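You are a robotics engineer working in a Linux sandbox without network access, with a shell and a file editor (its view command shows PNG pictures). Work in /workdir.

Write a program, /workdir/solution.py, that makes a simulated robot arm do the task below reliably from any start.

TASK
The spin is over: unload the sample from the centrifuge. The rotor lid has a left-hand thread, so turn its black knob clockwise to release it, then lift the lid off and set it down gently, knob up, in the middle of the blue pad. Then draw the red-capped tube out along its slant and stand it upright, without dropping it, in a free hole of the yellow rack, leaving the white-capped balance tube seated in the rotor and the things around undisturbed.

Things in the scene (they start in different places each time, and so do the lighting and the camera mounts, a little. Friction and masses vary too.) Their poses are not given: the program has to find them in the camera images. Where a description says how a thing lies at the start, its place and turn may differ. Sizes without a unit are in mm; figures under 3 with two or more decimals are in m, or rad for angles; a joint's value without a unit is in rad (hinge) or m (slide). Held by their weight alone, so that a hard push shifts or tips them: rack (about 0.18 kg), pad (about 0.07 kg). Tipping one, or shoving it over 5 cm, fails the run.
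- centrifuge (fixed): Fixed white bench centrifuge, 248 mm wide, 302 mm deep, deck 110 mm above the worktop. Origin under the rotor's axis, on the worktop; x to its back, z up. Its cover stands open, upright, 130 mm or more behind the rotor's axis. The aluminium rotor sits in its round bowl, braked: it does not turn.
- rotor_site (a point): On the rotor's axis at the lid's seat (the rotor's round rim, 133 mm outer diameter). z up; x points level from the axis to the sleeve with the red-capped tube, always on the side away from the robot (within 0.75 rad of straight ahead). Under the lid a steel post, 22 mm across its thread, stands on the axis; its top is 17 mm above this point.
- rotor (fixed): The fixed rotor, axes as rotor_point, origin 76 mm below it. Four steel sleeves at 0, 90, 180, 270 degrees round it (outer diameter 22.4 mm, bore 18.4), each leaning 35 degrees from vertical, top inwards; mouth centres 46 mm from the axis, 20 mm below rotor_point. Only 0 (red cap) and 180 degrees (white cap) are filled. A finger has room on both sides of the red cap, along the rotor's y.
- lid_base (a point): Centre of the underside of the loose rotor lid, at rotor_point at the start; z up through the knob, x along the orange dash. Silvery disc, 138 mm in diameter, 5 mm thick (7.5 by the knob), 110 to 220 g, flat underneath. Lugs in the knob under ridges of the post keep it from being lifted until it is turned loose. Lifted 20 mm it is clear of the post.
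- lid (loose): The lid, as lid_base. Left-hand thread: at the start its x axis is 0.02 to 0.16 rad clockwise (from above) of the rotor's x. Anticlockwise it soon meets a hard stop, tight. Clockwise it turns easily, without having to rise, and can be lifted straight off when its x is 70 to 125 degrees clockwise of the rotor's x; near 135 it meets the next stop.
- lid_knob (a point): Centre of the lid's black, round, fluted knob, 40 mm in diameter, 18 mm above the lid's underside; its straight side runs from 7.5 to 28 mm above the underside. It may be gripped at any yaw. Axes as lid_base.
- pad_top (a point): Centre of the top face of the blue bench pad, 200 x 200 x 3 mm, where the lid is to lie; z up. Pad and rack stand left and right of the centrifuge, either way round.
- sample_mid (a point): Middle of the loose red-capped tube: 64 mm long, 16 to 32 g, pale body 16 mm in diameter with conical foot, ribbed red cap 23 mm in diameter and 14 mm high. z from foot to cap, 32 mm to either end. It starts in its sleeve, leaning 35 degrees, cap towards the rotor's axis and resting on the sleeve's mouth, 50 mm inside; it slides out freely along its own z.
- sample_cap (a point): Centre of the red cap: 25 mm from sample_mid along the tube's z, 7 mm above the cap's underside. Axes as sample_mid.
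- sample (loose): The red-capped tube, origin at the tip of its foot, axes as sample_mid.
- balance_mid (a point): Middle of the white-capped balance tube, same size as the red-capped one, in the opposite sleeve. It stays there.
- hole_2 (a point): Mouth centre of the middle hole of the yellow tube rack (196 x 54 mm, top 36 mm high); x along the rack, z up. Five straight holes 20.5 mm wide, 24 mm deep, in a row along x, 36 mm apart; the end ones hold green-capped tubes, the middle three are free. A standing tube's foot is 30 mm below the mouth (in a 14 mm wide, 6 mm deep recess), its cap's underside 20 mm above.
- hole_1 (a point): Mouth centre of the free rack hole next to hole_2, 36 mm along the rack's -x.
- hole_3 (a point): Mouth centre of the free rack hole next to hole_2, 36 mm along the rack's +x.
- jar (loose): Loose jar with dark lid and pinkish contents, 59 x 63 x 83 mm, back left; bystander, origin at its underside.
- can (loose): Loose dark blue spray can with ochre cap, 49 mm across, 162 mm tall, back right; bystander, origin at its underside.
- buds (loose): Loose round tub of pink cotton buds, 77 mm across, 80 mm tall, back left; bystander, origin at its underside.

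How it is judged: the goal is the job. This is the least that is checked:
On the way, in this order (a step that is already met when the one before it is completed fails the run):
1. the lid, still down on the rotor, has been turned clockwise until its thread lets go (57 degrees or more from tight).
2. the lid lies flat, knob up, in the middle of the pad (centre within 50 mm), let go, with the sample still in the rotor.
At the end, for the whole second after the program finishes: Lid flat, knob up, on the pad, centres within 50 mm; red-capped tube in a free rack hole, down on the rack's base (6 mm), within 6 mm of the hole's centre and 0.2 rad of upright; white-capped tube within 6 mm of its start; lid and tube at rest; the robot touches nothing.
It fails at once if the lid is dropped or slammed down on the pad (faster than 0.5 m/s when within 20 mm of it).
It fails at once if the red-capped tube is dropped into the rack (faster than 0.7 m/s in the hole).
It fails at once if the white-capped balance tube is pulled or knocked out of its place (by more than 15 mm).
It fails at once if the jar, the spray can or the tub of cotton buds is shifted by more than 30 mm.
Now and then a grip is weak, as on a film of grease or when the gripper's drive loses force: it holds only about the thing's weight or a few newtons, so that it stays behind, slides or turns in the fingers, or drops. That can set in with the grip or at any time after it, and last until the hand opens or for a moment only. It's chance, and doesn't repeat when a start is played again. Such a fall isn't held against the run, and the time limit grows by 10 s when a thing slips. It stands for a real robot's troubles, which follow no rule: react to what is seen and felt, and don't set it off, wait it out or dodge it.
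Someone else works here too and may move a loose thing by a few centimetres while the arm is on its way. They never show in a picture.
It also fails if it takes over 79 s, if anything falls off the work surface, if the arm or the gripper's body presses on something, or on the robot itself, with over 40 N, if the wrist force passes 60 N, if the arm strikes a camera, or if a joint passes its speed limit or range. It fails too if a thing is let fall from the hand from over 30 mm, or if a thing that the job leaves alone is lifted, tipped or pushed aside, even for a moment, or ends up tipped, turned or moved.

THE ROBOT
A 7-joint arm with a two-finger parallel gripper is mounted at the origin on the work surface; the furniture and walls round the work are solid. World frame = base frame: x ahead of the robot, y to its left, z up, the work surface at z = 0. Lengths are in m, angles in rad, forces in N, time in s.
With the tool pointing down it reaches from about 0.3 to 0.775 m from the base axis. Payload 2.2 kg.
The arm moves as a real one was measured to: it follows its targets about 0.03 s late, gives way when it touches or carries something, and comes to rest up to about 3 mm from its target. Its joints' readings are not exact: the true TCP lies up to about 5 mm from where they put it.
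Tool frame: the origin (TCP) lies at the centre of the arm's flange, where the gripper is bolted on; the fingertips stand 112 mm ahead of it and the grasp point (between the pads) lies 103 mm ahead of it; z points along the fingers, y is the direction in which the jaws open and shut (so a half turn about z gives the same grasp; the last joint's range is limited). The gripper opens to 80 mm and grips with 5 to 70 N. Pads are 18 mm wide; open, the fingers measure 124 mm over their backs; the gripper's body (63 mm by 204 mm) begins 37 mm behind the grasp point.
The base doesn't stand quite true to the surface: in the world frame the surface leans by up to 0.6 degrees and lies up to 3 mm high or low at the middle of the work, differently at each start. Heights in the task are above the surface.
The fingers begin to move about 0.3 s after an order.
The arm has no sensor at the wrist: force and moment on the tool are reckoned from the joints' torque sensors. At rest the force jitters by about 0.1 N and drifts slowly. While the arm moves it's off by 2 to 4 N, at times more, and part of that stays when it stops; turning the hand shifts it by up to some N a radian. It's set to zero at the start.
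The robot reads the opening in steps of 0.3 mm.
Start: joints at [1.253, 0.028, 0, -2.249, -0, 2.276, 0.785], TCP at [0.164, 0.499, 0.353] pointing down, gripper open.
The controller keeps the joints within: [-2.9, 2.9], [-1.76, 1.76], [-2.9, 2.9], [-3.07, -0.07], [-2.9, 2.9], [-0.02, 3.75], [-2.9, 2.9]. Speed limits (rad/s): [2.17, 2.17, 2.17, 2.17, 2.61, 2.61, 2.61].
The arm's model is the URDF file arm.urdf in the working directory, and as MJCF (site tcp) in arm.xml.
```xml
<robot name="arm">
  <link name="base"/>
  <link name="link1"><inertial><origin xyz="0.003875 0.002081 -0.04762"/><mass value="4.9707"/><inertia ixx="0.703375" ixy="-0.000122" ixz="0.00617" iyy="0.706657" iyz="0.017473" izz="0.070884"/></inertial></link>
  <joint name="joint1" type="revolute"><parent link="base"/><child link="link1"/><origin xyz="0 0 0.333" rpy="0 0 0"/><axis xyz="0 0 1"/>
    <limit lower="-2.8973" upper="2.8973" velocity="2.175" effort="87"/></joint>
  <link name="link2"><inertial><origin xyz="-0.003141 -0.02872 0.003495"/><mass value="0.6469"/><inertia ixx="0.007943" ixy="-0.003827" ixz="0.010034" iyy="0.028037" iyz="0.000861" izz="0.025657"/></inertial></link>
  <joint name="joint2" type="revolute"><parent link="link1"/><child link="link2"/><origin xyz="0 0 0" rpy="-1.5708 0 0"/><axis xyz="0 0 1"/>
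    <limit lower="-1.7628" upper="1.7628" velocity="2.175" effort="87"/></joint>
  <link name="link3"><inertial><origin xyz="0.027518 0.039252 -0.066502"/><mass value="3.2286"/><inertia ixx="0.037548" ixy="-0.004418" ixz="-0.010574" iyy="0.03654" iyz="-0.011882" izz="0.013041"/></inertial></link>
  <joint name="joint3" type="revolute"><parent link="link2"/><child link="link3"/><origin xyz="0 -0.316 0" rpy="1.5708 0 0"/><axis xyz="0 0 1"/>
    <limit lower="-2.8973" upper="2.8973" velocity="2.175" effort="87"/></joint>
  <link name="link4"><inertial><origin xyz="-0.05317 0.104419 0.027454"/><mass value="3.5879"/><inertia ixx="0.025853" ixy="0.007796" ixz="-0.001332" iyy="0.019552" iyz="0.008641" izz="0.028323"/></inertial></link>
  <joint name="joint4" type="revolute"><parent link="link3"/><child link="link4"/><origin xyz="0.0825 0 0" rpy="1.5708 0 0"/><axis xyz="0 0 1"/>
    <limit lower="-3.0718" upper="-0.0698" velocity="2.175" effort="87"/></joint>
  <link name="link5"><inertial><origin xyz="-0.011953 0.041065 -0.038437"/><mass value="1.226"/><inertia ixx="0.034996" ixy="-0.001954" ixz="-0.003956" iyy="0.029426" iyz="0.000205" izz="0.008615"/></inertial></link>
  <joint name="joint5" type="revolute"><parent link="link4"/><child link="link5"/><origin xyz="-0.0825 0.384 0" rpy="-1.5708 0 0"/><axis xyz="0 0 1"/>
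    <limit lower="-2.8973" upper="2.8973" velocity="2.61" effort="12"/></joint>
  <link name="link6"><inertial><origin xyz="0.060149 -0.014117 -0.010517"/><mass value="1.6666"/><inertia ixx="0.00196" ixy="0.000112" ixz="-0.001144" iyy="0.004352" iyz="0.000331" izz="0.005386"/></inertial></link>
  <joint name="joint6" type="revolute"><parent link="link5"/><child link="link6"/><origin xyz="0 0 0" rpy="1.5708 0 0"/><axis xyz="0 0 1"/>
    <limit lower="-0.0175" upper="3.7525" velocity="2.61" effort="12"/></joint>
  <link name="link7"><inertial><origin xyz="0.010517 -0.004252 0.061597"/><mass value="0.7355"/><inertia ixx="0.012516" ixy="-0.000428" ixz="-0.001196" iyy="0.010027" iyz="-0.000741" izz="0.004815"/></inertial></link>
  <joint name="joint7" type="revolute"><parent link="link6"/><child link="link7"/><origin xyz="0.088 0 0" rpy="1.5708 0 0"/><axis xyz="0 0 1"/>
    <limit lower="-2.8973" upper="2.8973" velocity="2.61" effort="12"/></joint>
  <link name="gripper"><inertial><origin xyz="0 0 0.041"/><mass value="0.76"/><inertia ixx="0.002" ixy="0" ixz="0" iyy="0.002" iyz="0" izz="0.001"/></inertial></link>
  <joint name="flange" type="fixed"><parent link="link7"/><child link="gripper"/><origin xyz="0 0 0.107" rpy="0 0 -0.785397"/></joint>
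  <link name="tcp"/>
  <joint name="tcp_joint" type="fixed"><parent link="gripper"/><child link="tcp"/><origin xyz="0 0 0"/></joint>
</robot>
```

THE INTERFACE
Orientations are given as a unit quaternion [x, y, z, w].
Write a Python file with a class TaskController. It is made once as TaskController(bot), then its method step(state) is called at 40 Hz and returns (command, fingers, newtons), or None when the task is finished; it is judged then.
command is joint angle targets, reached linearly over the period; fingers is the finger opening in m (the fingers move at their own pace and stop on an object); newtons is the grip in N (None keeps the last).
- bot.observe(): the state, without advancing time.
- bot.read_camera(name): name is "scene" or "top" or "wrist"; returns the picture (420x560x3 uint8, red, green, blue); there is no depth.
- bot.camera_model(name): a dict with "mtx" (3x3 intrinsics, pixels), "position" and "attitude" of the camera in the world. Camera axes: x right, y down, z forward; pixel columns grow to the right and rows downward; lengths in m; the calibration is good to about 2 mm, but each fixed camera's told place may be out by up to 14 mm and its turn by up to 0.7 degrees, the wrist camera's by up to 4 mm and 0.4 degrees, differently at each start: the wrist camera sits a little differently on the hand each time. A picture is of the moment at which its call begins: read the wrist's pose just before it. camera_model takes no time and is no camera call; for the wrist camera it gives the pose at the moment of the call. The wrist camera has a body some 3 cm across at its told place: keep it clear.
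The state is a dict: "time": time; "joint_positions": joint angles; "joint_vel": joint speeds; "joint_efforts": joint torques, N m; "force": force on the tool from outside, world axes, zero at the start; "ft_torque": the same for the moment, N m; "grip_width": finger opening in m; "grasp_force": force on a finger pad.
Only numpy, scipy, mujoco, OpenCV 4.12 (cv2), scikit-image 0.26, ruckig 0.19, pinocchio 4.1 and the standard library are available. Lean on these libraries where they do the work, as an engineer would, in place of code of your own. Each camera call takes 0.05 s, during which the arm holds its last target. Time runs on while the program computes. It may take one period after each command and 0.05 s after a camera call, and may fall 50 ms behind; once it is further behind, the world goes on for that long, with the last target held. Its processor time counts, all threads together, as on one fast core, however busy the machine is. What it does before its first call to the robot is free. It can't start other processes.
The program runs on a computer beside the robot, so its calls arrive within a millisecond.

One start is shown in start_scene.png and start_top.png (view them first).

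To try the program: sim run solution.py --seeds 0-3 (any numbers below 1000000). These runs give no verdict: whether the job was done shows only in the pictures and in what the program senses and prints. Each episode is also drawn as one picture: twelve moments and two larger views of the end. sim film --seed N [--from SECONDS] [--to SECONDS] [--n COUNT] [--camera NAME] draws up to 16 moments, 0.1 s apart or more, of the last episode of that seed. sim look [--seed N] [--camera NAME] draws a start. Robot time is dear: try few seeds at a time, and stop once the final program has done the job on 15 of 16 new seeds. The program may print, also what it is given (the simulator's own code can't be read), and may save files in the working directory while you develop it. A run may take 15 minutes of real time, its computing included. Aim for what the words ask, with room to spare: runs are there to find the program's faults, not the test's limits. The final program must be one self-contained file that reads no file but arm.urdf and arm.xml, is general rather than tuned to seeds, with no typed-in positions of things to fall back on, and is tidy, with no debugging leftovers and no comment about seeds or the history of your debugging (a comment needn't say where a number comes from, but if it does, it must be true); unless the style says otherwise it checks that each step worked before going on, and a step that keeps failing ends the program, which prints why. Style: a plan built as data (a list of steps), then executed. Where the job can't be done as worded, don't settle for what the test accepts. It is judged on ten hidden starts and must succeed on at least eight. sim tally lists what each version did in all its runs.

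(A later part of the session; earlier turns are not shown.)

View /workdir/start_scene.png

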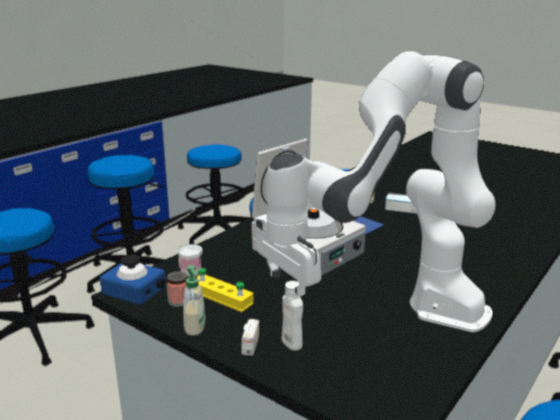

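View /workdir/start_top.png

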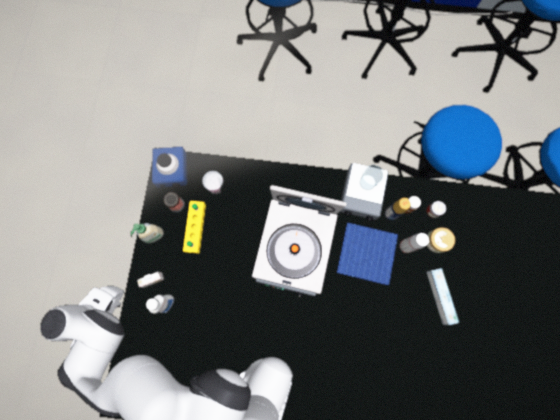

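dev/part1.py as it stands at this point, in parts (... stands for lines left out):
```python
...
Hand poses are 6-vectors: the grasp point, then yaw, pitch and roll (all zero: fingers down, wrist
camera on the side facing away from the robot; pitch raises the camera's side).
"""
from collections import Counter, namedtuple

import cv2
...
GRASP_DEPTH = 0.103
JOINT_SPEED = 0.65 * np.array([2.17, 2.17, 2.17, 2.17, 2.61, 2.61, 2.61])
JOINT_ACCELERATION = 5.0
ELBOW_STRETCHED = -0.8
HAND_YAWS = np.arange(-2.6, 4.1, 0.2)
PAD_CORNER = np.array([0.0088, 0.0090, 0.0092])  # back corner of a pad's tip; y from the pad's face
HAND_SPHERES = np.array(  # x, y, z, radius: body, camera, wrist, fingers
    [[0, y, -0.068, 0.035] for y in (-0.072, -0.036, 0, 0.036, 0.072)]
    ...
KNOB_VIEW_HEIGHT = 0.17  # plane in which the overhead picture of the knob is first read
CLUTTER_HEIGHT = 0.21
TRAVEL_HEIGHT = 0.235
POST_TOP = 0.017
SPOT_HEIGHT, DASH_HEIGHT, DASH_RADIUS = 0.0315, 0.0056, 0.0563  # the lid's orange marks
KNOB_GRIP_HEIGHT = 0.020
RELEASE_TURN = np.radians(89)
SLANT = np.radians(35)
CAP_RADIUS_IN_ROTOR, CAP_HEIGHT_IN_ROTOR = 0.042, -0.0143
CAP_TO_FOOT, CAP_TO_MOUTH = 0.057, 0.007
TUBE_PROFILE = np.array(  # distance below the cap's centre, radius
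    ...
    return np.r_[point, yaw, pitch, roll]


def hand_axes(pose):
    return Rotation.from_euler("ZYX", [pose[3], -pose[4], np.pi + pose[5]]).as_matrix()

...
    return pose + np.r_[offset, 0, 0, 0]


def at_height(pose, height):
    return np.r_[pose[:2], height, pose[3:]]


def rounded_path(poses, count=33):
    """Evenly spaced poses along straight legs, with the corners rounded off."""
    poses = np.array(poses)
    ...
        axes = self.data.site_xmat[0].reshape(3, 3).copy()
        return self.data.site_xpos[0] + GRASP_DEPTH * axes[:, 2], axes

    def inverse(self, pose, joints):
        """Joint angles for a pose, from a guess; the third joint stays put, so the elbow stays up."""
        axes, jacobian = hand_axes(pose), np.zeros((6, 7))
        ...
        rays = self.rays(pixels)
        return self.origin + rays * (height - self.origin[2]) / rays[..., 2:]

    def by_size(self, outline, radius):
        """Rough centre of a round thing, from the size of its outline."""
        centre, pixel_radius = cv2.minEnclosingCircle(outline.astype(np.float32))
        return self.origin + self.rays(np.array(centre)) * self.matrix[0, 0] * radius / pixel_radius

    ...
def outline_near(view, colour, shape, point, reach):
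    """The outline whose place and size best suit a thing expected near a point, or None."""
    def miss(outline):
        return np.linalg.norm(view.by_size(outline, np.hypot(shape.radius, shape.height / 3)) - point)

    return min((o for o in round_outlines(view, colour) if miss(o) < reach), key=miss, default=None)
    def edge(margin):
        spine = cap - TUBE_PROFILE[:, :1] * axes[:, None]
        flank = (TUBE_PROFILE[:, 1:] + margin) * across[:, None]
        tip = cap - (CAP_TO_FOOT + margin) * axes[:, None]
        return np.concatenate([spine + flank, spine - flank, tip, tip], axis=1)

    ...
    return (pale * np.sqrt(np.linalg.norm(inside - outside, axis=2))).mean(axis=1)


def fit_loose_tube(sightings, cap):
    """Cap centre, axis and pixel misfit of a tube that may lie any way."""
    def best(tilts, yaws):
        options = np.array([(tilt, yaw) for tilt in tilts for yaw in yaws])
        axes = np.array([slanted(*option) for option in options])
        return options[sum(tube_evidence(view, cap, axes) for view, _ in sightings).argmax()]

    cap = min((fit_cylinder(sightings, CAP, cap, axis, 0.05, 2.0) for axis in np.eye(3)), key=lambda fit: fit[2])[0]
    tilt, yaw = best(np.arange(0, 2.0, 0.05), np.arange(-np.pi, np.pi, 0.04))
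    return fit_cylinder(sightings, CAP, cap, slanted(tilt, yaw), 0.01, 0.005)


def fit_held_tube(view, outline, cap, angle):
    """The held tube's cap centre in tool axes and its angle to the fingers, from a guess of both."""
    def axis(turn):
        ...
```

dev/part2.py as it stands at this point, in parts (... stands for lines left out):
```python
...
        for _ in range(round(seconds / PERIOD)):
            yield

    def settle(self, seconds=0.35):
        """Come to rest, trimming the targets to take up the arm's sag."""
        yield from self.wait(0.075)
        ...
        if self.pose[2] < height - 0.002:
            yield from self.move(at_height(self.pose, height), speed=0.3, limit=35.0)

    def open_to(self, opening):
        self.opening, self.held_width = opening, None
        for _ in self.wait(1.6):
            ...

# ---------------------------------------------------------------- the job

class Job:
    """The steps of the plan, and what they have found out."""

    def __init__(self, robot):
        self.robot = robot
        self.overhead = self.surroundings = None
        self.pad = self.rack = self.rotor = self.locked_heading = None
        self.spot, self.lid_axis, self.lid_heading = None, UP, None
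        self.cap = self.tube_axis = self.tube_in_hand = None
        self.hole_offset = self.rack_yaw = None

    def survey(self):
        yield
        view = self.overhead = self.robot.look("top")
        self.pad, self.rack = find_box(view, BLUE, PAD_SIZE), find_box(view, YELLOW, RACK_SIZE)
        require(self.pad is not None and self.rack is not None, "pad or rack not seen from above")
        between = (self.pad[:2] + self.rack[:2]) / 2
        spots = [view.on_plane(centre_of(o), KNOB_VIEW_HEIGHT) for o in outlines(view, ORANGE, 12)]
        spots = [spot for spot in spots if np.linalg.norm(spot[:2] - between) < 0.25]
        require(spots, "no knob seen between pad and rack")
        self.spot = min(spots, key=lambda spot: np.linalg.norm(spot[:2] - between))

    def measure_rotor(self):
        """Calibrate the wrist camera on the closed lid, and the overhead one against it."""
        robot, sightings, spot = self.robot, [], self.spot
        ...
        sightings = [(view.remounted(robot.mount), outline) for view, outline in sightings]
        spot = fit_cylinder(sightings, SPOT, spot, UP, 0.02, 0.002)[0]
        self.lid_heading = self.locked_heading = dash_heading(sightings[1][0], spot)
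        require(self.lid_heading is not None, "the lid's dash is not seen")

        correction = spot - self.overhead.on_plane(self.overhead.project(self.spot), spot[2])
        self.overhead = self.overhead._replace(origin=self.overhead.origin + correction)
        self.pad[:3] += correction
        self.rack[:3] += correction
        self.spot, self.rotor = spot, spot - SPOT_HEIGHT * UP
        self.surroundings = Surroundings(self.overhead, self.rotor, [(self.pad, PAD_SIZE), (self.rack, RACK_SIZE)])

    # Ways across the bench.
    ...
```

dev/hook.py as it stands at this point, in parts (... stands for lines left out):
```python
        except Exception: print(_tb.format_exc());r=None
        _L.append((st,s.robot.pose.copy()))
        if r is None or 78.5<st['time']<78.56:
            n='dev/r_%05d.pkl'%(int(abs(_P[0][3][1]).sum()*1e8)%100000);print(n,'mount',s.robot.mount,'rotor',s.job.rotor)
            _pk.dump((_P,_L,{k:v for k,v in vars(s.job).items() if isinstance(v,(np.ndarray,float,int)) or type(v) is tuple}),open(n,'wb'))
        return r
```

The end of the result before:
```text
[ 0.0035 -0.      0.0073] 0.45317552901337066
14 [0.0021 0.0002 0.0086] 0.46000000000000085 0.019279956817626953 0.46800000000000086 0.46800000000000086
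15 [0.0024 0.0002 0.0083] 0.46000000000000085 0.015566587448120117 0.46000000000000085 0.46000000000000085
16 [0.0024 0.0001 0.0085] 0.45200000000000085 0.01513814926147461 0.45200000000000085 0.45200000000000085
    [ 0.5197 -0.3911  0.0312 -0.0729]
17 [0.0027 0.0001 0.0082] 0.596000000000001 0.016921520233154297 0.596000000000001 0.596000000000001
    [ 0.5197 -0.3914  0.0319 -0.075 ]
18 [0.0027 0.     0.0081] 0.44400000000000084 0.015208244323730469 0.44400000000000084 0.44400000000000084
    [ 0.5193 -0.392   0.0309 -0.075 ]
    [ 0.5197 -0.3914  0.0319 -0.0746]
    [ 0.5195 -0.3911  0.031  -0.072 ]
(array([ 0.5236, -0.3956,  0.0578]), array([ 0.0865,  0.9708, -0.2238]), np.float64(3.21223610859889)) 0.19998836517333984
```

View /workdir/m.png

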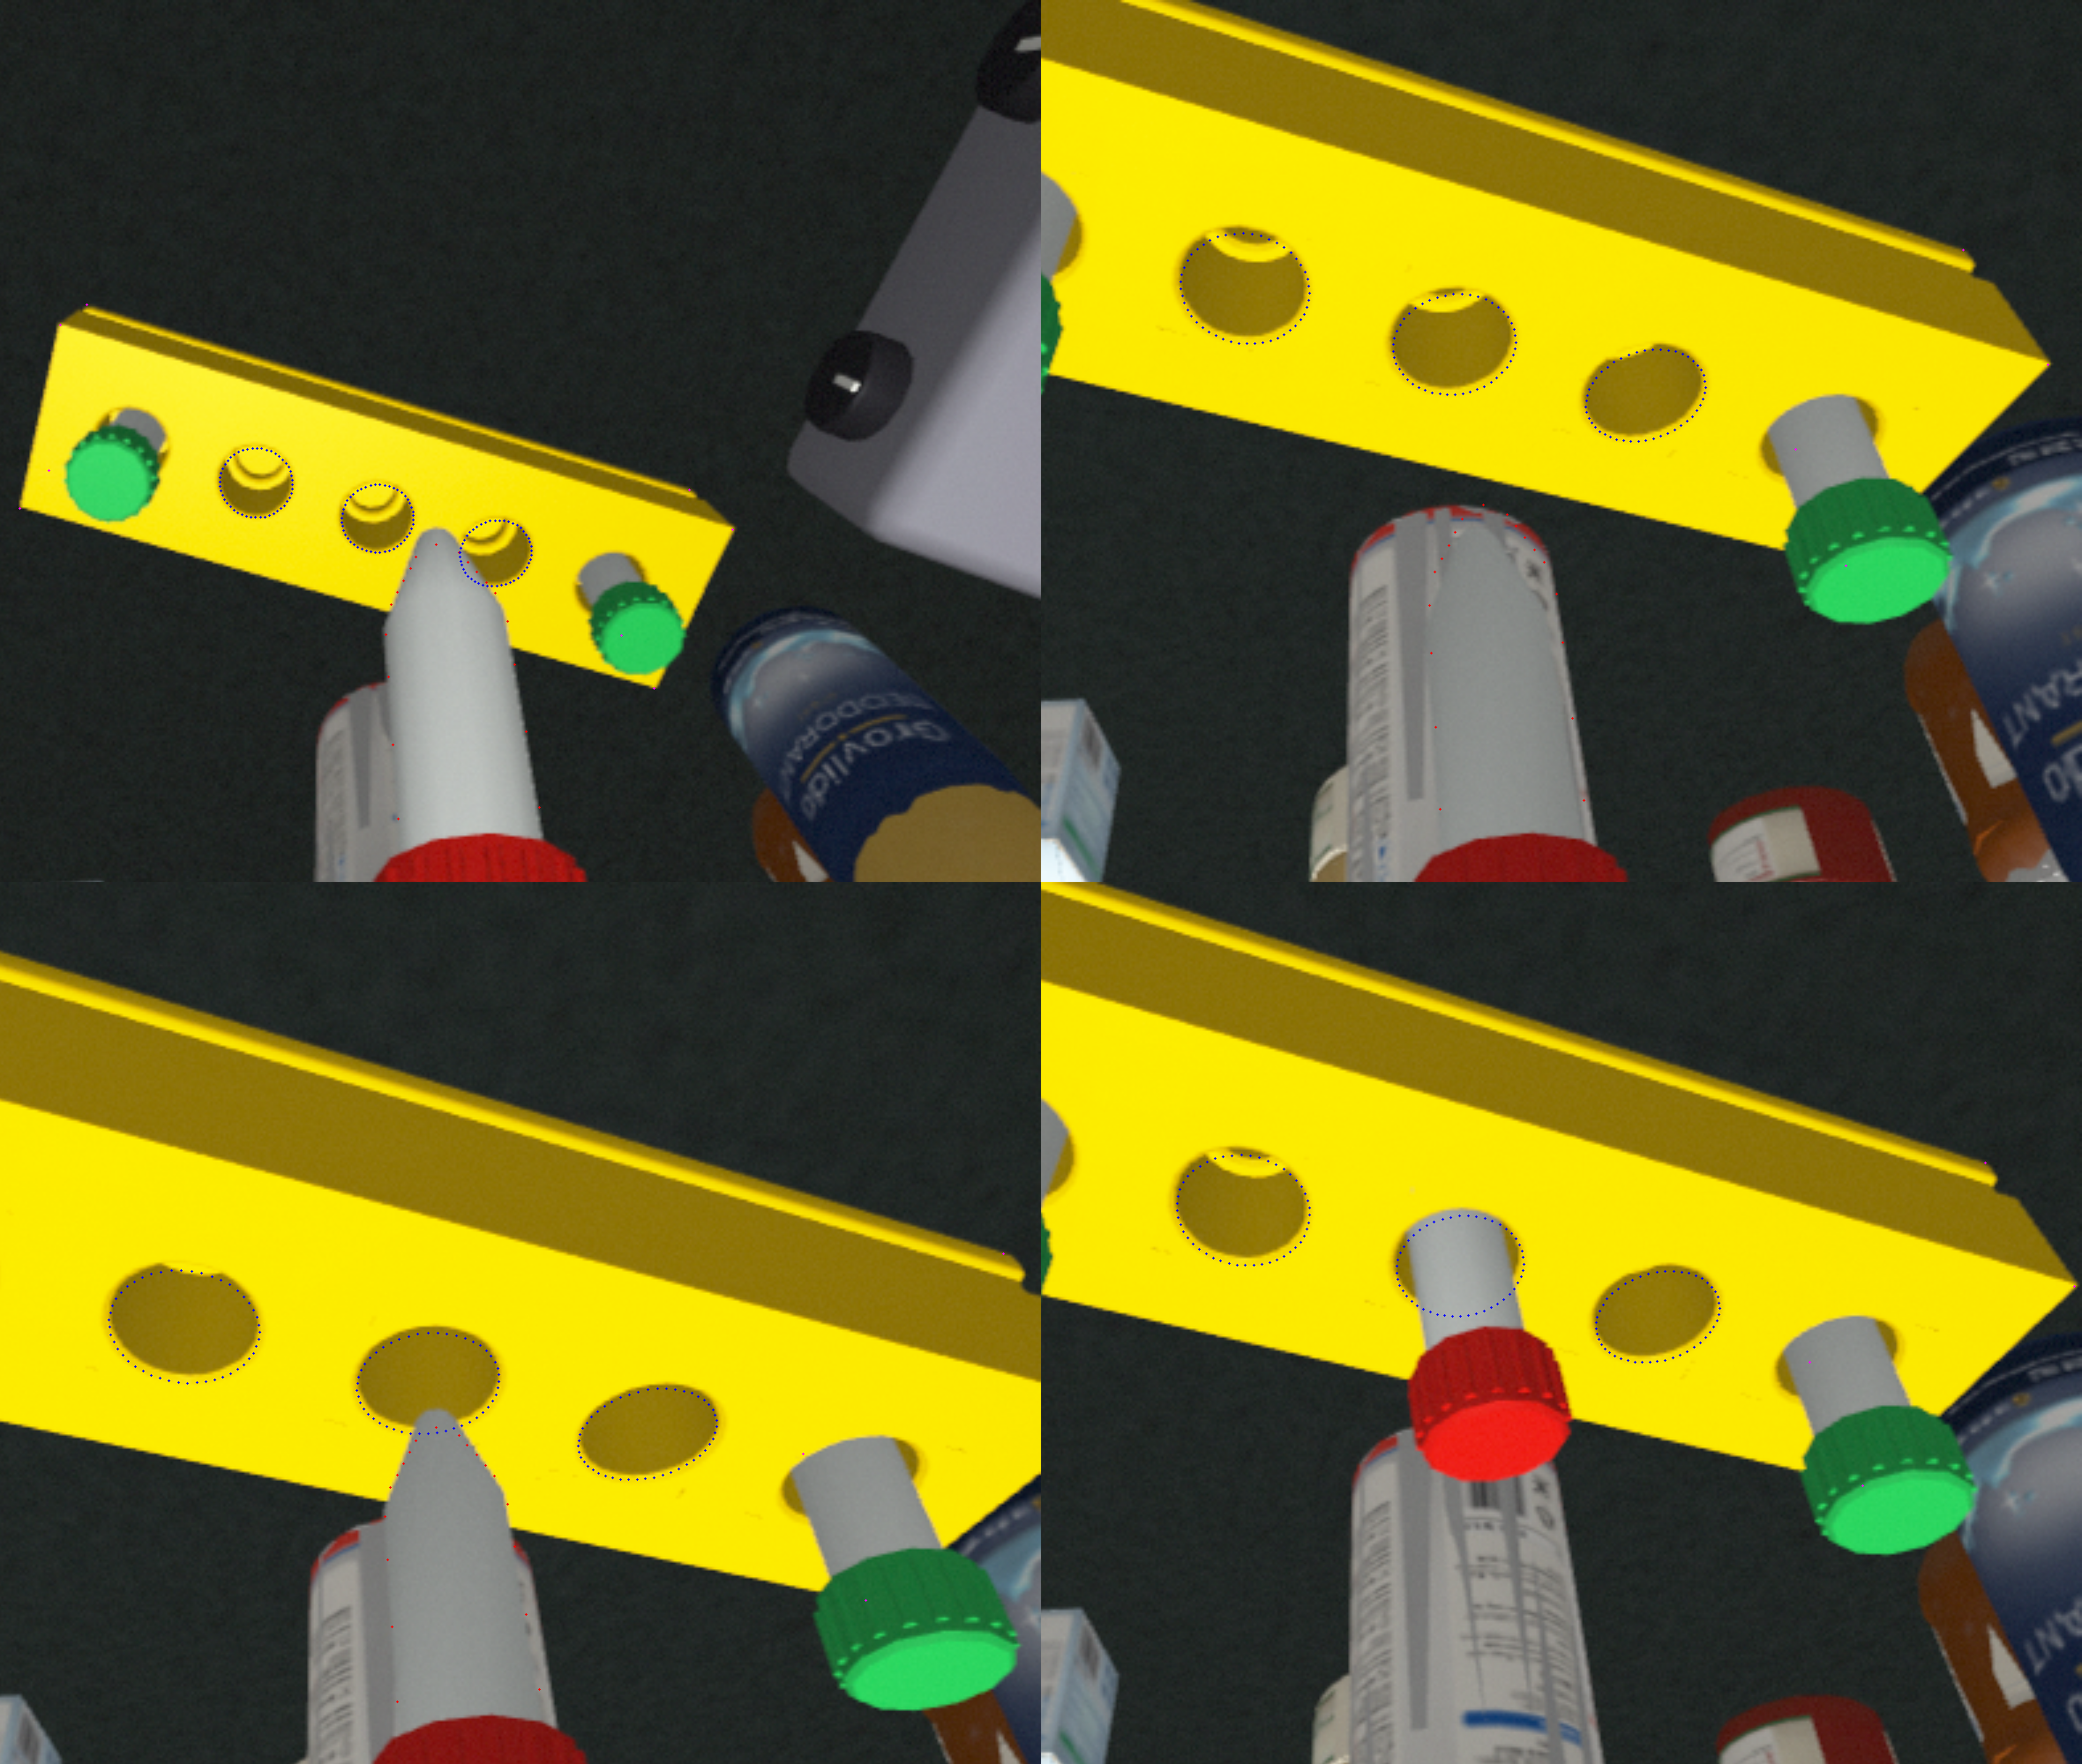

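```bash
cd /workdir; python3 - <<'E'
def rep(a,b):
    global s
    assert a in s,a
    s=s.replace(a,b)
s=open('dev/part1.py').read()
a=s.index('def fit_loose_tube');b=s.index('def fit_held_tube')
s=s[:a]+'''def fit_loose_tube(sightings, cap):
    """Cap centre, axis and pixel misfit of a tube that may lie any way."""
    fits = [fit_cylinder(sightings, CAP, cap, axis, 0.05, 2.0) for axis in np.eye(3)]
    cap, rough, _ = min(fits, key=lambda fit: fit[2])
    steps = np.linspace(-0.4, 0.4, 29)
    axes = np.array([unit([x, y, z]) for x in steps for y in steps for z in (-1, 1)]) @ axes_around(rough).T
    axis = axes[sum(tube_evidence(view, cap, axes) for view, _ in sightings).argmax()]
    return fit_cylinder(sightings, CAP, cap, axis, 0.01, 0.01)


'''+s[b:]
rep("(CAP_TO_FOOT + margin)","(CAP_TO_FOOT + 0.001 + margin)")
open('dev/part1.py','w').write(s)

s=open('dev/part2.py').read()
a=s.index('    def settle');b=s.index('    def open_to')
s=s[:a]+'''    def take_up(self, lag, gain):
        """Trim the targets against the arm's sag and friction."""
        self.trim = np.clip(self.trim + gain * lag, -0.008, 0.008)

    def settle(self, seconds=0.35):
        yield from self.wait(0.075)
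        for _ in self.wait(seconds - 0.075):
            self.take_up(self.joints - self.state["joint_positions"], 0.15)
            yield

    def relax(self):
        """Stop pressing: make the place where the hand is its target."""
        self.pose = np.r_[self.hand()[0], self.pose[3:]]
        self.joints, self.trim = self.arm.inverse(self.pose, self.joints), np.zeros(7)
        yield from self.wait(0.1)

    def feel(self, poses, speed, stop):
        """Move through the poses until stop(change of force) holds; returns whether it did."""
        rest = np.array(self.state["force"])
        recent = deque([self.joints], maxlen=3)
        for self.joints, self.pose in self.arm.trajectory(self.joints, rounded_path([self.pose, *poses]), speed):
            yield
            recent.append(self.joints)
            if speed <= CREEP:
                self.take_up(recent[0] - self.state["joint_positions"], 0.06)
            if self.holding():
                self.last_held_at = self.pose[:3]
            if stop(self.state["force"] - rest):
                yield from self.relax()
                return True
        return False

    def move(self, *poses, speed=0.45, limit=25.0):
        blocked = yield from self.feel(poses, speed, lambda force: np.linalg.norm(force) > limit)
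        require(not blocked, "the hand met resistance")

    def lower(self, height, push):
        """Creep straight down until something pushes back; returns whether it did."""
        return (yield from self.feel([at_height(self.pose, height)], CREEP, lambda force: force[2] > push))

    def rise(self, height):
        if self.pose[2] < height - 0.002:
            yield from self.move(at_height(self.pose, height), speed=0.3)

'''+s[b:]
a=s.index('class Job');b=s.index('    def measure_rotor')
s=s[:a]+'''class Job:
    """The steps of the plan, and what they have found out."""

    def __init__(self, robot):
        self.robot = robot
        self.overhead = self.surroundings = None
        self.pad = self.rack = self.rotor = None
        self.spot, self.lid_axis, self.lid_touched = None, UP, False
        self.locked_heading = self.lid_heading = None
        self.cap, self.tube_axis, self.tube_touched = None, None, False
        self.sleeve_heading = self.cap_in_hand = self.tube_angle = None
        self.hole_offset = None

    def survey(self):
        yield
        view = self.overhead = self.robot.look("top")
        self.pad, self.rack = find_box(view, BLUE, PAD_SIZE), find_box(view, YELLOW, RACK_SIZE)
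        self.spot = strongest_point(view, orangeness(view.image), KNOB_VIEW_HEIGHT)
        for name, place in (("pad", self.pad), ("rack", self.rack), ("knob", self.spot)):
            require(place is not None, f"the overhead camera does not see the {name}")

'''+s[b:]
a=s.index('        self.surroundings = Surroundings(')
s=s[:a]+'''        self.surroundings = Surroundings(self.overhead, self.rotor)
        self.surroundings.update(self.overhead.image, np.zeros((0, 3)), self.pad, self.rack)

    # Getting about, and finding things again.

    def look_from_above(self):
        return self.overhead._replace(image=self.robot.look("top").image)

    def review(self):
        """See from above whether anything was moved."""
        view = self.look_from_above()
        for place, colour, size in ((self.pad, BLUE, PAD_SIZE), (self.rack, YELLOW, RACK_SIZE)):
            seen = find_box(view, colour, size)
            if seen is not None:
                place[[0, 1, 3]] = seen[[0, 1, 3]]
        self.surroundings.update(view.image, self.robot.arm.links(self.robot.joints), self.pad, self.rack)

    def travel(self, goal):
        """Go to a pose at about the same height; long ways pass in front of the cover."""
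        robot, route = self.robot, [goal]
        if np.linalg.norm(goal[:2] - robot.pose[:2]) > 0.1:
            route = [self.surroundings.before_cover(pose) for pose in (robot.pose, goal)] + route
        yield from robot.move(*route)
        yield from robot.wait(0.25)

    def roomiest(self, options):
        """Of (choice, poses, cost) options, the reachable choice that leaves the hand most room."""
        ranked = []
        for choice, poses, cost in options:
            room = np.minimum(self.surroundings.clearances(poses), 0.03)
            if room.min() > -0.02:
                ranked.append((cost - room.min() - room.mean(), choice, poses))
        for _, choice, poses in sorted(ranked, key=lambda entry: entry[0]):
            if self.robot.arm.reaches(poses[0]) and self.robot.arm.reaches(poses[-1]):
                return choice
        raise StepFailed("the hand has no room there, or cannot reach")

    def way_down(self, poses, costs=None):
        """The best of several poses to come down to from the height of travel."""
        if costs is None:
            costs = [0.003 * abs(pose[3] - self.robot.pose[3]) for pose in poses]
        return self.roomiest((pose, shaft(pose), cost) for pose, cost in zip(poses, costs))

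    def refit(self, view, place, colour, size, height_spread):
        """Correct a place from a wrist picture; returns by how much, or None if it is not seen."""
        seen = fit_box(view, colour, size, place, height_spread)
        if seen is None:
            return None
        shift = np.linalg.norm(seen[:2] - place[:2])
        place[:] = seen
        return shift

    def sight(self, colour, shape, point, reach):
        view = self.robot.look()
        outline = outline_near(view, colour, shape, point, reach)
        require(outline is not None, "the wrist camera does not see it where it should be")
        return view, outline

    def let_go(self, opening):
        robot = self.robot
        yield from robot.open_to(opening)
        if robot.pose[2] < TRAVEL_HEIGHT - 0.03:
            yield from robot.move(backed(robot.pose, 0.025), speed=0.1)

    def search(self, score, colour, shape):
        """Find a lost thing from above, then take two wrist pictures of it from different sides."""
        robot = self.robot
        yield from robot.rise(TRAVEL_HEIGHT + 0.015)
        away = -np.copysign(1, robot.last_held_at[1] - self.rotor[1] - 0.06)
        for side in (None, away, -away):
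            if side is not None:
                yield from self.travel(hand_pose(0.42 * level(side) + (TRAVEL_HEIGHT + 0.015) * UP, side))
            view = self.look_from_above()
            point = strongest_point(view, score(view.image), DECK_SIZE[2] * 0.75)
            if point is not None:
                break
        require(point is not None, "the overhead camera cannot find it")

        sightings, yaws = [], HAND_YAWS
        for reach in (0.12, 0.05):
            pose = self.way_down([at_height(hand_pose(point - back * level(yaw), yaw), TRAVEL_HEIGHT)
                                  for yaw in yaws for back in (0.0, 0.04, 0.08)])
            yield from self.travel(pose)
            view, outline = self.sight(colour, shape, point, reach)
            sightings.append((view, outline))
            point, yaws = view.by_size(outline, shape), yaws[abs(wrap(yaws - pose[3])) > 1.4]
        return sightings, point

    # The lid.

    def lid_is_lost(self):
        return self.lid_touched

    def lid_is_seated(self):
        return np.linalg.norm(self.spot - SPOT_HEIGHT * UP - self.rotor) < 0.008

    def lid_is_locked(self):
        return self.lid_is_seated() and abs(self.turn_to_go()) > 0.15

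    def turn_to_go(self):
        return wrap(self.lid_heading - self.locked_heading + RELEASE_TURN)

    def find_lid(self):
        yield from self.let_go(KNOB_OPENING)
        sightings, point = yield from self.search(orangeness, ORANGE, SPOT)
        self.spot, axis, misfit = fit_cylinder(sightings, SPOT, point, UP, 0.03, 0.5)
        require(misfit < 1.5 and axis[2] > 0.7, "the lid does not lie knob up")
        self.lid_axis = UP if axis[2] > 0.996 or self.lid_is_seated() else axis
        if self.lid_is_seated():
            headings = [dash_heading(view, self.spot) for view, _ in sightings]
            self.lid_heading = next((angle for angle in headings if angle is not None), None)
            require(self.lid_heading is not None, "the lid's dash is not seen")

    def grip_knob(self):
        robot = self.robot
        grasp = self.spot - (SPOT_HEIGHT - KNOB_GRIP_HEIGHT) * self.lid_axis
        if self.lid_is_seated():
            pose = hand_pose(grasp, self.locked_heading + wrap(self.lid_heading - self.locked_heading) + DASH_IN_VIEW)
        else:
            pose = self.way_down([hand_along(grasp, self.lid_axis, yaw) for yaw in HAND_YAWS])
        robot.opening, robot.last_held_at, self.lid_touched = KNOB_OPENING, grasp, True
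        above = backed(pose, 0.032)
        yield from robot.move(at_height(above, max(above[2], robot.pose[2])), above, speed=0.25)
        yield from robot.open_to(KNOB_OPENING)
        yield from robot.wait(0.2)
        sighting = self.sight(ORANGE, SPOT, self.spot, 0.06)
        shift = fit_cylinder([sighting], SPOT, self.spot, self.lid_axis, [0.02, 0.02, 0.0003], 0.002)[0] - self.spot
        yield from robot.move(shifted(above, shift), shifted(pose, shift), speed=0.1, limit=12.0)
        yield from robot.settle(0.25)
        yield from robot.grip(KNOB_WIDTH, LID_GRIP)

    def unscrew(self):
        robot = self.robot
        yield from robot.move(robot.pose - [0, 0, 0, self.turn_to_go(), 0, 0])
        yield from robot.wait(0.1)
        self.lid_heading = dash_heading(robot.look(), self.spot)
        require(self.lid_heading is not None and not self.lid_is_locked(), "the lid did not turn with the hand")

    def lift_lid(self):
        """Lift a little, see that the lid has come along, then lift it over the post."""
        robot = self.robot
        before = colour_mask(robot.look().image, ORANGE)
        yield from robot.move(shifted(robot.pose, 0.008 * UP), speed=0.04, limit=15.0)
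        after = colour_mask(robot.look().image, ORANGE)
        require(robot.holding() and (before & after).sum() > 0.5 * (before | after).sum(),
                "the lid slid in the fingers")
        yield from robot.rise(self.lid_travel_height())
        require(robot.holding(), "the lid slipped out")

    def lid_travel_height(self):
        return self.rotor[2] + POST_TOP + KNOB_GRIP_HEIGHT + 0.015

    def carry_lid(self):
        robot = self.robot
        yield from robot.rise(self.lid_travel_height())
        self.review()
        for _ in range(3):
            down = self.way_down([hand_pose(self.pad[:3] + KNOB_GRIP_HEIGHT * UP, yaw) for yaw in HAND_YAWS])
            yield from self.travel(at_height(down, self.lid_travel_height()))
            require(robot.holding(), "the lid slipped out")
            shift = self.refit(robot.look(), self.pad, BLUE, PAD_SIZE, 0.001)
            require(shift is not None, "the wrist camera does not see the pad")
            if shift < 0.012:
                return
        raise StepFailed("the pad keeps moving")

    def lay_lid(self):
        robot = self.robot
        rest = self.pad[2] + KNOB_GRIP_HEIGHT
        yield from robot.move(hand_pose([*self.pad[:2], rest + 0.025], robot.pose[3]), speed=0.25, limit=15.0)
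        yield from robot.wait(0.15)
        require(robot.holding(), "the lid slipped out")
        shift = self.refit(robot.look(), self.pad, BLUE, PAD_SIZE, 0.001)
        require(shift is None or shift < 0.015, "the pad was moved")
        touched = yield from robot.lower(rest - 0.009, 4.5)
        if touched and robot.pose[2] > rest + 0.007:  # a lid that hangs askew lands on its edge first
            yield from robot.lower(rest - 0.005, 10.0)
        require(robot.pose[2] < rest + 0.018, "something lies under the lid")
        yield from self.let_go(KNOB_OPENING)

    def check_lid(self):
        yield from self.robot.rise(TRAVEL_HEIGHT)
        yield from self.robot.wait(0.2)
        middle = self.pad[:3] + SPOT_HEIGHT * UP
        view, outline = self.sight(ORANGE, SPOT, middle, 0.07)
        self.refit(view, self.pad, BLUE, PAD_SIZE, 0.001)
        spot = view.on_plane(centre_of(outline), middle[2])
        require(abs(silhouette_error(view, outline, SPOT, spot, UP)).max() < 2, "the lid does not lie flat")
        require(np.linalg.norm(spot[:2] - self.pad[:2]) < 0.02, "the lid lies off the pad's middle")

    # The tube.

    def tube_is_lost(self):
        return self.tube_touched

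    def tube_is_seated(self):
        return self.cap is None or np.linalg.norm(self.cap - self.seat()) < 0.006

    def tube_is_in_sleeve(self):
        offset, slant = self.cap - self.seat(), slanted(SLANT, self.sleeve_heading)
        return -0.006 < offset @ slant < 0.045 and np.linalg.norm(np.cross(offset, slant)) < 0.008

    def tube_is_stray(self):
        return not self.tube_is_in_sleeve() and self.tube_is_unracked()

    def tube_is_unracked(self):
        """False once the cap is where that of a tube standing in a free hole can be."""
        offsets = [self.cap - self.hole(k * HOLE_PITCH) - (CAP_TO_FOOT - HOLE_DEPTH) * UP for k in (-1, 0, 1)]
        return not any(np.hypot(x, y) < 0.011 and abs(z) < 0.005 for x, y, z in offsets)

    def seat(self):
        return self.rotor + CAP_RADIUS_IN_ROTOR * level(self.sleeve_heading) + CAP_HEIGHT_IN_ROTOR * UP

    def hole(self, offset):
        return self.rack[:3] + offset * level(self.rack[3])

    def find_tube(self):
        yield from self.let_go(CAP_OPENING)
        red_at_start = cv2.dilate(np.maximum(redness(self.overhead.image), 0), np.ones((3, 3)))
        sightings, point = yield from self.search(lambda image: redness(image) - red_at_start, RED, CAP)
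        self.review()
        self.refit(sightings[-1][0], self.rack, YELLOW, RACK_SIZE, 0.001)
        self.cap, self.tube_axis, misfit = fit_loose_tube(sightings, point)
        require(misfit < 2.5, "the red patch does not fit the tube's cap")

    def measure_cap(self):
        """Look at the seated cap from the side, then from where the hand will go down to it."""
        robot, sightings = self.robot, []
        robot.opening = CAP_OPENING
        side = self.sleeve_heading + (1.2 if robot.pose[3] > self.sleeve_heading else -1.0)
        pose = hand_pose(self.rotor + 0.06 * UP, side)
        for _ in range(2):
            yield from self.travel(pose)
            sightings.append(self.sight(RED, CAP, self.seat(), 0.04))
            cap, _, misfit = fit_cylinder(sightings, CAP, self.seat(), slanted(SLANT, self.sleeve_heading), 0.003, 0.02)
            require(misfit < 2, "the red cap does not sit in its sleeve")
            self.sleeve_heading = heading(cap - self.rotor)
            pose = backed(hand_pose(cap, self.sleeve_heading, SLANT - TUBE_GRIP_ANGLE), 0.048)
        self.cap, self.tube_axis = cap, slanted(SLANT, self.sleeve_heading)

    def stray_grasp(self):
        """A grip on the cap of a fallen tube, with the camera on the side of its foot."""
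        in_bowl = np.linalg.norm((self.cap - self.rotor)[:2]) < BOWL_RADIUS
        require(not in_bowl or self.cap[2] > self.rotor[2] - 0.025, "the tube lies too deep in the centrifuge")
        tilt, yaw = np.arccos(self.tube_axis[2]), heading(-self.tube_axis)
        grasp = self.cap + 0.003 * self.tube_axis + 0.003 * UP
        if tilt < 0.15:
            return self.way_down([hand_pose(grasp, turn, -TUBE_GRIP_ANGLE) for turn in HAND_YAWS])
        pitch = min(tilt - TUBE_GRIP_ANGLE, 0.66)
        changes = [(turn, skew, less) for turn in (0, 2 * np.pi) for skew in (0, -0.2, 0.2, -0.4, 0.4)
                   for less in (0, 0.15, 0.3)]
        return self.way_down([hand_pose(grasp, yaw + turn + skew, pitch - less) for turn, skew, less in changes],
                             [0.1 * abs(skew) + 0.05 * less for _, skew, less in changes])

    def grip_cap(self):
        robot = self.robot
        robot.last_held_at, self.tube_touched = self.cap, True
        yield from robot.open_to(CAP_OPENING)
        if self.tube_is_in_sleeve():
            self.tube_axis = slanted(SLANT, self.sleeve_heading)
            pose = hand_pose(self.cap + CAP_GRIP_RISE * self.tube_axis, self.sleeve_heading, SLANT - TUBE_GRIP_ANGLE)
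        else:
            pose, robot.opening = self.stray_grasp(), CAP_OPENING + 0.008
        above = backed(pose, 0.04)
        if not self.tube_is_seated():
            yield from self.travel(at_height(above, TRAVEL_HEIGHT))
            yield from robot.move(above, speed=0.25, limit=15.0)
            yield from robot.settle()
            sighting = self.sight(RED, CAP, self.cap, 0.03)
            cap = fit_cylinder([sighting], CAP, self.cap, self.tube_axis, [0.01, 0.01, 0.0005], 0.02)[0]
            pose, above, self.cap = shifted(pose, cap - self.cap), shifted(above, cap - self.cap), cap
        yield from robot.move(above, pose, speed=0.07, limit=10.0)
        yield from robot.settle()
        yield from robot.grip(CAP_WIDTH, TUBE_GRIP)
        point, axes = robot.hand()
        x, _, z = self.tube_axis @ axes
        self.cap_in_hand, self.tube_angle = (self.cap - point) @ axes * [1, 0, 1], np.arctan2(-x, -z)

    def held_cap(self):
        """A wrist picture, and the outline of the cap between the fingers."""
        require(self.robot.holding(), "the tube slipped out")
        point, axes = self.robot.hand()
        return self.sight(RED, CAP, point + axes @ self.cap_in_hand, 0.04)

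    def pull(self, pose):
        """Draw the tube a little way and see that it comes along; if not, put it back."""
        robot = self.robot
        start, before = robot.pose, centre_of(self.held_cap()[1])
        yield from robot.move(pose, speed=0.05, limit=12.0)
        if np.linalg.norm(centre_of(self.held_cap()[1]) - before) > 6:
            yield from robot.feel([start], 0.05, lambda force: force[2] > 4)
            raise StepFailed("the tube slid in the fingers")

    def draw_tube(self):
        """Draw along the slant; as the sleeve gives play, right the tube so its cap misses the post."""
        robot, start = self.robot, self.robot.pose
        out = 0.0 if self.tube_is_seated() else (self.cap - self.seat()) @ self.tube_axis
        mouth = self.cap - (CAP_TO_MOUTH + out) * self.tube_axis

        def drawn(length):
            righting = np.interp(length, *DRAW_RIGHTING)
            turn = Rotation.from_rotvec(righting * level(start[3] + np.pi / 2))
            point = mouth + turn.apply(start[:3] - mouth + (length - out) * self.tube_axis)
            return hand_pose(point, start[3], start[4] - righting)

        lengths = np.linspace(out + 0.008, 0.058, 12)
        yield from self.pull(drawn(lengths[0]))
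        if (yield from robot.feel([drawn(length) for length in lengths], 0.06, lambda force: np.linalg.norm(force) > 12)):
            yield from robot.feel([drawn(lengths[0]), start], 0.05, lambda force: force[2] > 10)
            raise StepFailed("the tube jammed on its way out")
        require(robot.holding(), "the tube slipped out")

    def pick_up_tube(self):
        yield from self.pull(shifted(self.robot.pose, 0.01 * UP))

    def measure_held_tube(self):
        """Update how the tube sits in the fingers; returns the picture."""
        view, outline = self.held_cap()
        self.cap_in_hand, self.tube_angle = fit_held_tube(view, outline, self.cap_in_hand, self.tube_angle)
        return view

    def upright(self, offset, height, yaw):
        """The hand pose that holds the tube upright with its foot at a height over a hole."""
        pose = hand_pose(self.hole(offset) + (height + CAP_TO_FOOT) * UP, yaw, -self.tube_angle)
        return shifted(pose, -hand_axes(pose) @ self.cap_in_hand)

    def over_rack(self, yaw):
        return at_height(hand_pose(self.rack[:3] + 0.02 * level(yaw), yaw), TRAVEL_HEIGHT)

    def carry_tube(self):
        robot = self.robot
        yield from robot.rise(TRAVEL_HEIGHT)
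        require(robot.holding(), "the tube slipped out")
        self.review()
        for _ in range(4):
            self.hole_offset, yaw = self.roomiest(
                ((offset, yaw), shaft(self.upright(offset, -HOLE_DEPTH, yaw)),
                 0.002 * abs(yaw - robot.pose[3]) + 0.1 * abs(offset))
                for offset in (0, -HOLE_PITCH, HOLE_PITCH) for yaw in HAND_YAWS)
            yield from self.travel(self.over_rack(yaw))
            angle = self.tube_angle
            shift = self.refit(self.measure_held_tube(), self.rack, YELLOW, RACK_SIZE, 0.004)
            require(shift is not None, "the wrist camera does not see the rack")
            if shift < 0.012 and abs(angle - self.tube_angle) < 0.12:
                return
        raise StepFailed("the rack or the tube keeps moving")

    def stand_tube(self):
        robot, yaw = self.robot, self.robot.pose[3]
        for height, speed in ((0.045, 0.25), (0.010, 0.1)):
            yield from robot.move(self.upright(self.hole_offset, height, yaw), speed=speed, limit=12.0)
            yield from robot.settle()
            shift = self.refit(self.held_cap()[0], self.rack, YELLOW, RACK_SIZE, 0.0003)
            require(shift is None or shift < 0.008, "the rack was moved")
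        angle = self.tube_angle
        self.measure_held_tube()
        require(abs(angle - self.tube_angle) < 0.15, "the tube turned in the fingers")
        yield from robot.move(self.upright(self.hole_offset, 0.006, yaw), speed=0.05, limit=12.0)
        yield from robot.settle(0.25)

        bottom = self.upright(self.hole_offset, -HOLE_DEPTH, yaw)[2]
        yield from robot.lower(bottom - 0.004, 4.0)
        require(robot.pose[2] < bottom + 0.008, "the tube met the rack before the hole's bottom")
        view, outline = self.held_cap()
        expected = view.project(view.hand_point + view.hand_axes @ self.cap_in_hand)
        require(np.linalg.norm(centre_of(outline) - expected) < 25, "the tube was pushed up in the fingers")
        yield from self.let_go(CAP_OPENING + 0.008)

    def check_tube(self):
        robot, sightings = self.robot, []
        cap = self.hole(self.hole_offset) + (CAP_TO_FOOT - HOLE_DEPTH) * UP
        for pose in (shifted(robot.pose, 0.04 * UP), self.over_rack(robot.pose[3])):
            yield from robot.move(pose, speed=0.25)
            yield from robot.wait(0.25)
            sightings.append(self.sight(RED, CAP, cap, 0.06))
        self.refit(sightings[-1][0], self.rack, YELLOW, RACK_SIZE, 0.001)
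        self.cap = fit_cylinder(sightings, CAP, cap, UP, 0.01, 0.1)[0]
        require(not self.tube_is_unracked(), "the tube does not stand in the rack")


# ---------------------------------------------------------------- the plan

# After a failure the plan goes back to `retry`, or to `if_holding` (where given) if the hand still
# has the thing. A step with `only_if` is skipped unless that holds.
Step = namedtuple("Step", "action retry if_holding only_if", defaults=(None, None))

PLAN = [
    Step(Job.survey, retry=Job.survey),
    Step(Job.measure_rotor, retry=Job.measure_rotor),
    Step(Job.find_lid, retry=Job.find_lid, only_if=Job.lid_is_lost),
    Step(Job.grip_knob, retry=Job.find_lid),
    Step(Job.unscrew, retry=Job.find_lid, only_if=Job.lid_is_locked),
    Step(Job.lift_lid, retry=Job.find_lid),
    Step(Job.carry_lid, retry=Job.find_lid, if_holding=Job.carry_lid),
    Step(Job.lay_lid, retry=Job.find_lid, if_holding=Job.carry_lid),
    Step(Job.check_lid, retry=Job.find_lid),
    Step(Job.find_tube, retry=Job.find_tube, only_if=Job.tube_is_lost),
    Step(Job.measure_cap, retry=Job.find_tube, only_if=Job.tube_is_seated),
    Step(Job.grip_cap, retry=Job.find_tube, only_if=Job.tube_is_unracked),
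    Step(Job.draw_tube, retry=Job.find_tube, only_if=Job.tube_is_in_sleeve),
    Step(Job.pick_up_tube, retry=Job.find_tube, only_if=Job.tube_is_stray),
    Step(Job.carry_tube, retry=Job.find_tube, if_holding=Job.carry_tube, only_if=Job.tube_is_unracked),
    Step(Job.stand_tube, retry=Job.find_tube, if_holding=Job.carry_tube, only_if=Job.tube_is_unracked),
    Step(Job.check_tube, retry=Job.find_tube, only_if=Job.tube_is_unracked),
]
TRIES = 3


class TaskController:
    def __init__(self, bot):
        self.robot = Robot(bot)
        self.job = Job(self.robot)
        self.periods = self.execute()

    def execute(self):
        """Run the plan; a step that has failed TRIES times ends it."""
        actions = [step.action for step in PLAN]
        index, failures = 0, Counter()
        while index < len(PLAN):
            step = PLAN[index]
            try:
                if step.only_if is None or step.only_if(self.job):
                    yield from step.action(self.job)
                index += 1
            except StepFailed as reason:
                name = step.action.__name__
                failures[name] += 1
                print(f"{self.robot.state['time']:.1f} s: {name} failed: {reason}")
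                if failures[name] == TRIES:
                    print(f"Stopping: {name} has failed {TRIES} times.")
                    return
                holding = step.if_holding is not None and self.robot.holding()
                index = actions.index(step.if_holding if holding else step.retry)
        print("Done: the lid lies on the pad and the sample stands in the rack.")

    def step(self, state):
        self.robot.state = state
        for _ in self.periods:
            return self.robot.command()
        return None
'''
rep('''        require(self.lid_heading is not None, "the lid's dash is not seen")

        correction''','''        require(self.lid_heading is not None, "the lid's dash is not seen")
        self.sleeve_heading = self.locked_heading + SLEEVE_FROM_DASH

        correction''')
rep('''        yield from robot.rise(self.lid_travel_height())
        require(robot.holding(), "the lid slipped out")
''','')
rep('''        yield from robot.rise(self.lid_travel_height())
''','''        yield from robot.rise(self.lid_travel_height())
        require(robot.holding(), "the lid slipped out")
''')
rep("Lift a little, see that the lid has come along, then lift it over the post.","Lift a little and see that the lid comes along.")
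open('dev/part2.py','w').write(s)

s=open('dev/part1.py').read()
rep("import Counter, namedtuple","import Counter, deque, namedtuple")
rep("ELBOW_STRETCHED = -0.8\n","ELBOW_STRETCHED = -0.8\nCREEP = 0.03  # speed of moves that end in contact\n")
rep("SLANT = np.radians(35)\n","""DASH_IN_VIEW = 0.8  # hand's yaw from the dash: the camera sees the dash while the knob is held
SLEEVE_FROM_DASH = 0.15  # first guess, until the cap itself is seen
SLANT = np.radians(35)
DRAW_RIGHTING = (0.012, 0.022, 0.034, 0.056), (0.0, 0.07, 0.17, 0.2)  # length drawn, turn upright
""")
rep("POST_TOP = 0.017","BOWL_RADIUS, POST_TOP = 0.095, 0.017")
rep("def at_height(",'''def backed(pose, distance):
    """The pose drawn back along the fingers."""
    return shifted(pose, -distance * hand_axes(pose)[:, 2])


def at_height(''')
rep("def rounded_path(",'''def shaft(pose):
    """Poses from this one straight up to the height of travel."""
    return np.linspace(pose, at_height(pose, TRAVEL_HEIGHT), 4)


def rounded_path(''')
rep("def hand_axes(",'''def hand_along(point, axis, yaw):
    """The pose at this yaw whose fingers point against an upward axis."""
    x, y, z = axis @ yaw_axes(yaw)
    return hand_pose(point, yaw, -np.arctan2(x, z), -np.arcsin(y))


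def hand_axes(''')
rep('''    def by_size(self, outline, radius):
        """Rough centre of a round thing, from the size of its outline."""
''','''    def by_size(self, outline, shape):
        """Rough centre of a squat cylinder, from the size of its outline."""
        radius = np.hypot(shape.radius, 0.4 * shape.height)
''')
rep("view.by_size(outline, np.hypot(shape.radius, shape.height / 3))","view.by_size(outline, shape)")
rep("    def inverse(",'''    def links(self, joints):
        self.forward(joints)
        return self.data.xpos.copy()

    def inverse(''')
open('dev/part1.py','w').write(s)
E
cat > dev/hook.py <<'E'

import pickle as _pk, traceback as _tb, sys as _sys
np.set_printoptions(precision=4,suppress=True,linewidth=150)
_look=Robot.look;_P=[];_L=[]
def _step():
    f=_sys._getframe(1);n=[s.action.__name__ for s in PLAN]
    while f and f.f_code.co_name not in n:f=f.f_back
    return f.f_code.co_name if f else '?'
def _lk(s,camera='wrist'):
    v=_look(s,camera);_P.append((_step(),camera,v.image,tuple(v[1:]),s.state));return v
Robot.look=_lk
_rm=Job.roomiest;_N=[]
def _r(s,o):
    o=list(o);c=_rm(s,o);p=[x[1] for x in o if x[0] is c][0];_N.append('%s yaw %.1f room %.0f'%(_step(),p[0][3],1e3*s.surroundings.clearances(p).min()));return c
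Job.roomiest=_r
_T=TaskController
class TaskController(_T):
    def step(s,st):
        try: r=_T.step(s,st)
        except Exception: print(_tb.format_exc());r=None
        g=s.periods.gi_yieldfrom;s.now=g.__name__ if g else None
        _L.append((st,s.robot.pose.copy()))
        if r is None or 78.5<st['time']<78.56:
            j=s.job;n='dev/r_%05d.pkl'%(int(abs(_P[0][3][1]).sum()*1e8)%100000);print(n,'mount',s.robot.mount,'rotor',j.rotor,'dash,sleeve',j.locked_heading,j.sleeve_heading);print(_N)
            if j.hole_offset is not None:print('cap-hole',j.cap-j.hole(j.hole_offset),j.hole_offset,j.cap_in_hand,j.tube_angle)
            _pk.dump((_P,_L,{k:v for k,v in vars(j).items() if isinstance(v,(np.ndarray,float,int))}),open(n,'wb'))
        return r
E
cat > dev/mk.sh <<'E'
cat dev/part1.py dev/part2.py > solution.py; cat solution.py dev/hook.py > dev/t.py
E
sh dev/mk.sh; sim run dev/t.py --seeds 0-2
```

```text
seed 0: ran (38.28 s)
  peaks (forces smoothed over 0.04 s; joint_speed as a share of its limit): {'wrist_N': 7.4, 'joint_speed': 0.67}
  printed:
    Done: the lid lies on the pad and the sample stands in the rack.
    dev/r_98297.pkl mount [ 0.0029 -0.0042  0.0042  0.0041  0.0035  0.0008] rotor [0.518  0.0131 0.1344] dash,sleeve -0.07019240924662927 0.1714721749866173
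    ['carry_lid yaw 0.0 room 19', 'carry_tube yaw -1.4 room -4']
    cap-hole [-0.0057  0.004   0.0274] 0 [0.002  0.0003 0.0084] 0.44400000000000084
seed 1: ran (16.37 s)
  peaks (forces smoothed over 0.04 s; joint_speed as a share of its limit): {'wrist_N': 2.49, 'joint_speed': 0.65}
  printed:
    5.3 s: measure_rotor failed: the wrist pictures do not agree with each other
    10.2 s: measure_rotor failed: the wrist pictures do not agree with each other
    15.0 s: measure_rotor failed: the wrist pictures do not agree with each other
    Stopping: measure_rotor has failed 3 times.
    dev/r_44776.pkl mount [0. 0. 0. 0. 0. 0.] rotor None dash,sleeve None None
    []
seed 2: ran (28.0 s)
  peaks (forces smoothed over 0.04 s; joint_speed as a share of its limit): {'wrist_N': 7.94, 'joint_speed': 0.65}; upsets: ['pad was moved 19 mm at 12.0 s']
  printed:
    26.6 s: carry_tube failed: the move would pass a joint limit
    26.6 s: carry_tube failed: the move would pass a joint limit
    26.6 s: carry_tube failed: the move would pass a joint limit
    Stopping: carry_tube has failed 3 times.
    dev/r_71380.pkl mount [ 0.0042 -0.0028  0.0029  0.0019 -0.001  -0.0041] rotor [0.4425 0.0351 0.1309] dash,sleeve -0.84033792390111 -0.6184454531772228
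    ['carry_lid yaw -1.6 room 28', 'carry_lid yaw -1.6 room 23', 'carry_tube yaw -1.6 room 16', 'carry_tube yaw -1.6 room 16', 'carry_tube yaw -1.6 room 16']
    cap-hole [ 0.0137 -0.3299  0.0799] 0 [0.0035 0.     0.0071] 0.4538346699573069
seed 0 drawn, picture: /workdir/pics/film_8_0.png
seed 1 drawn, picture: /workdir/pics/film_8_1.png
seed 2 drawn, picture: /workdir/pics/film_8_2.png
3 run
```

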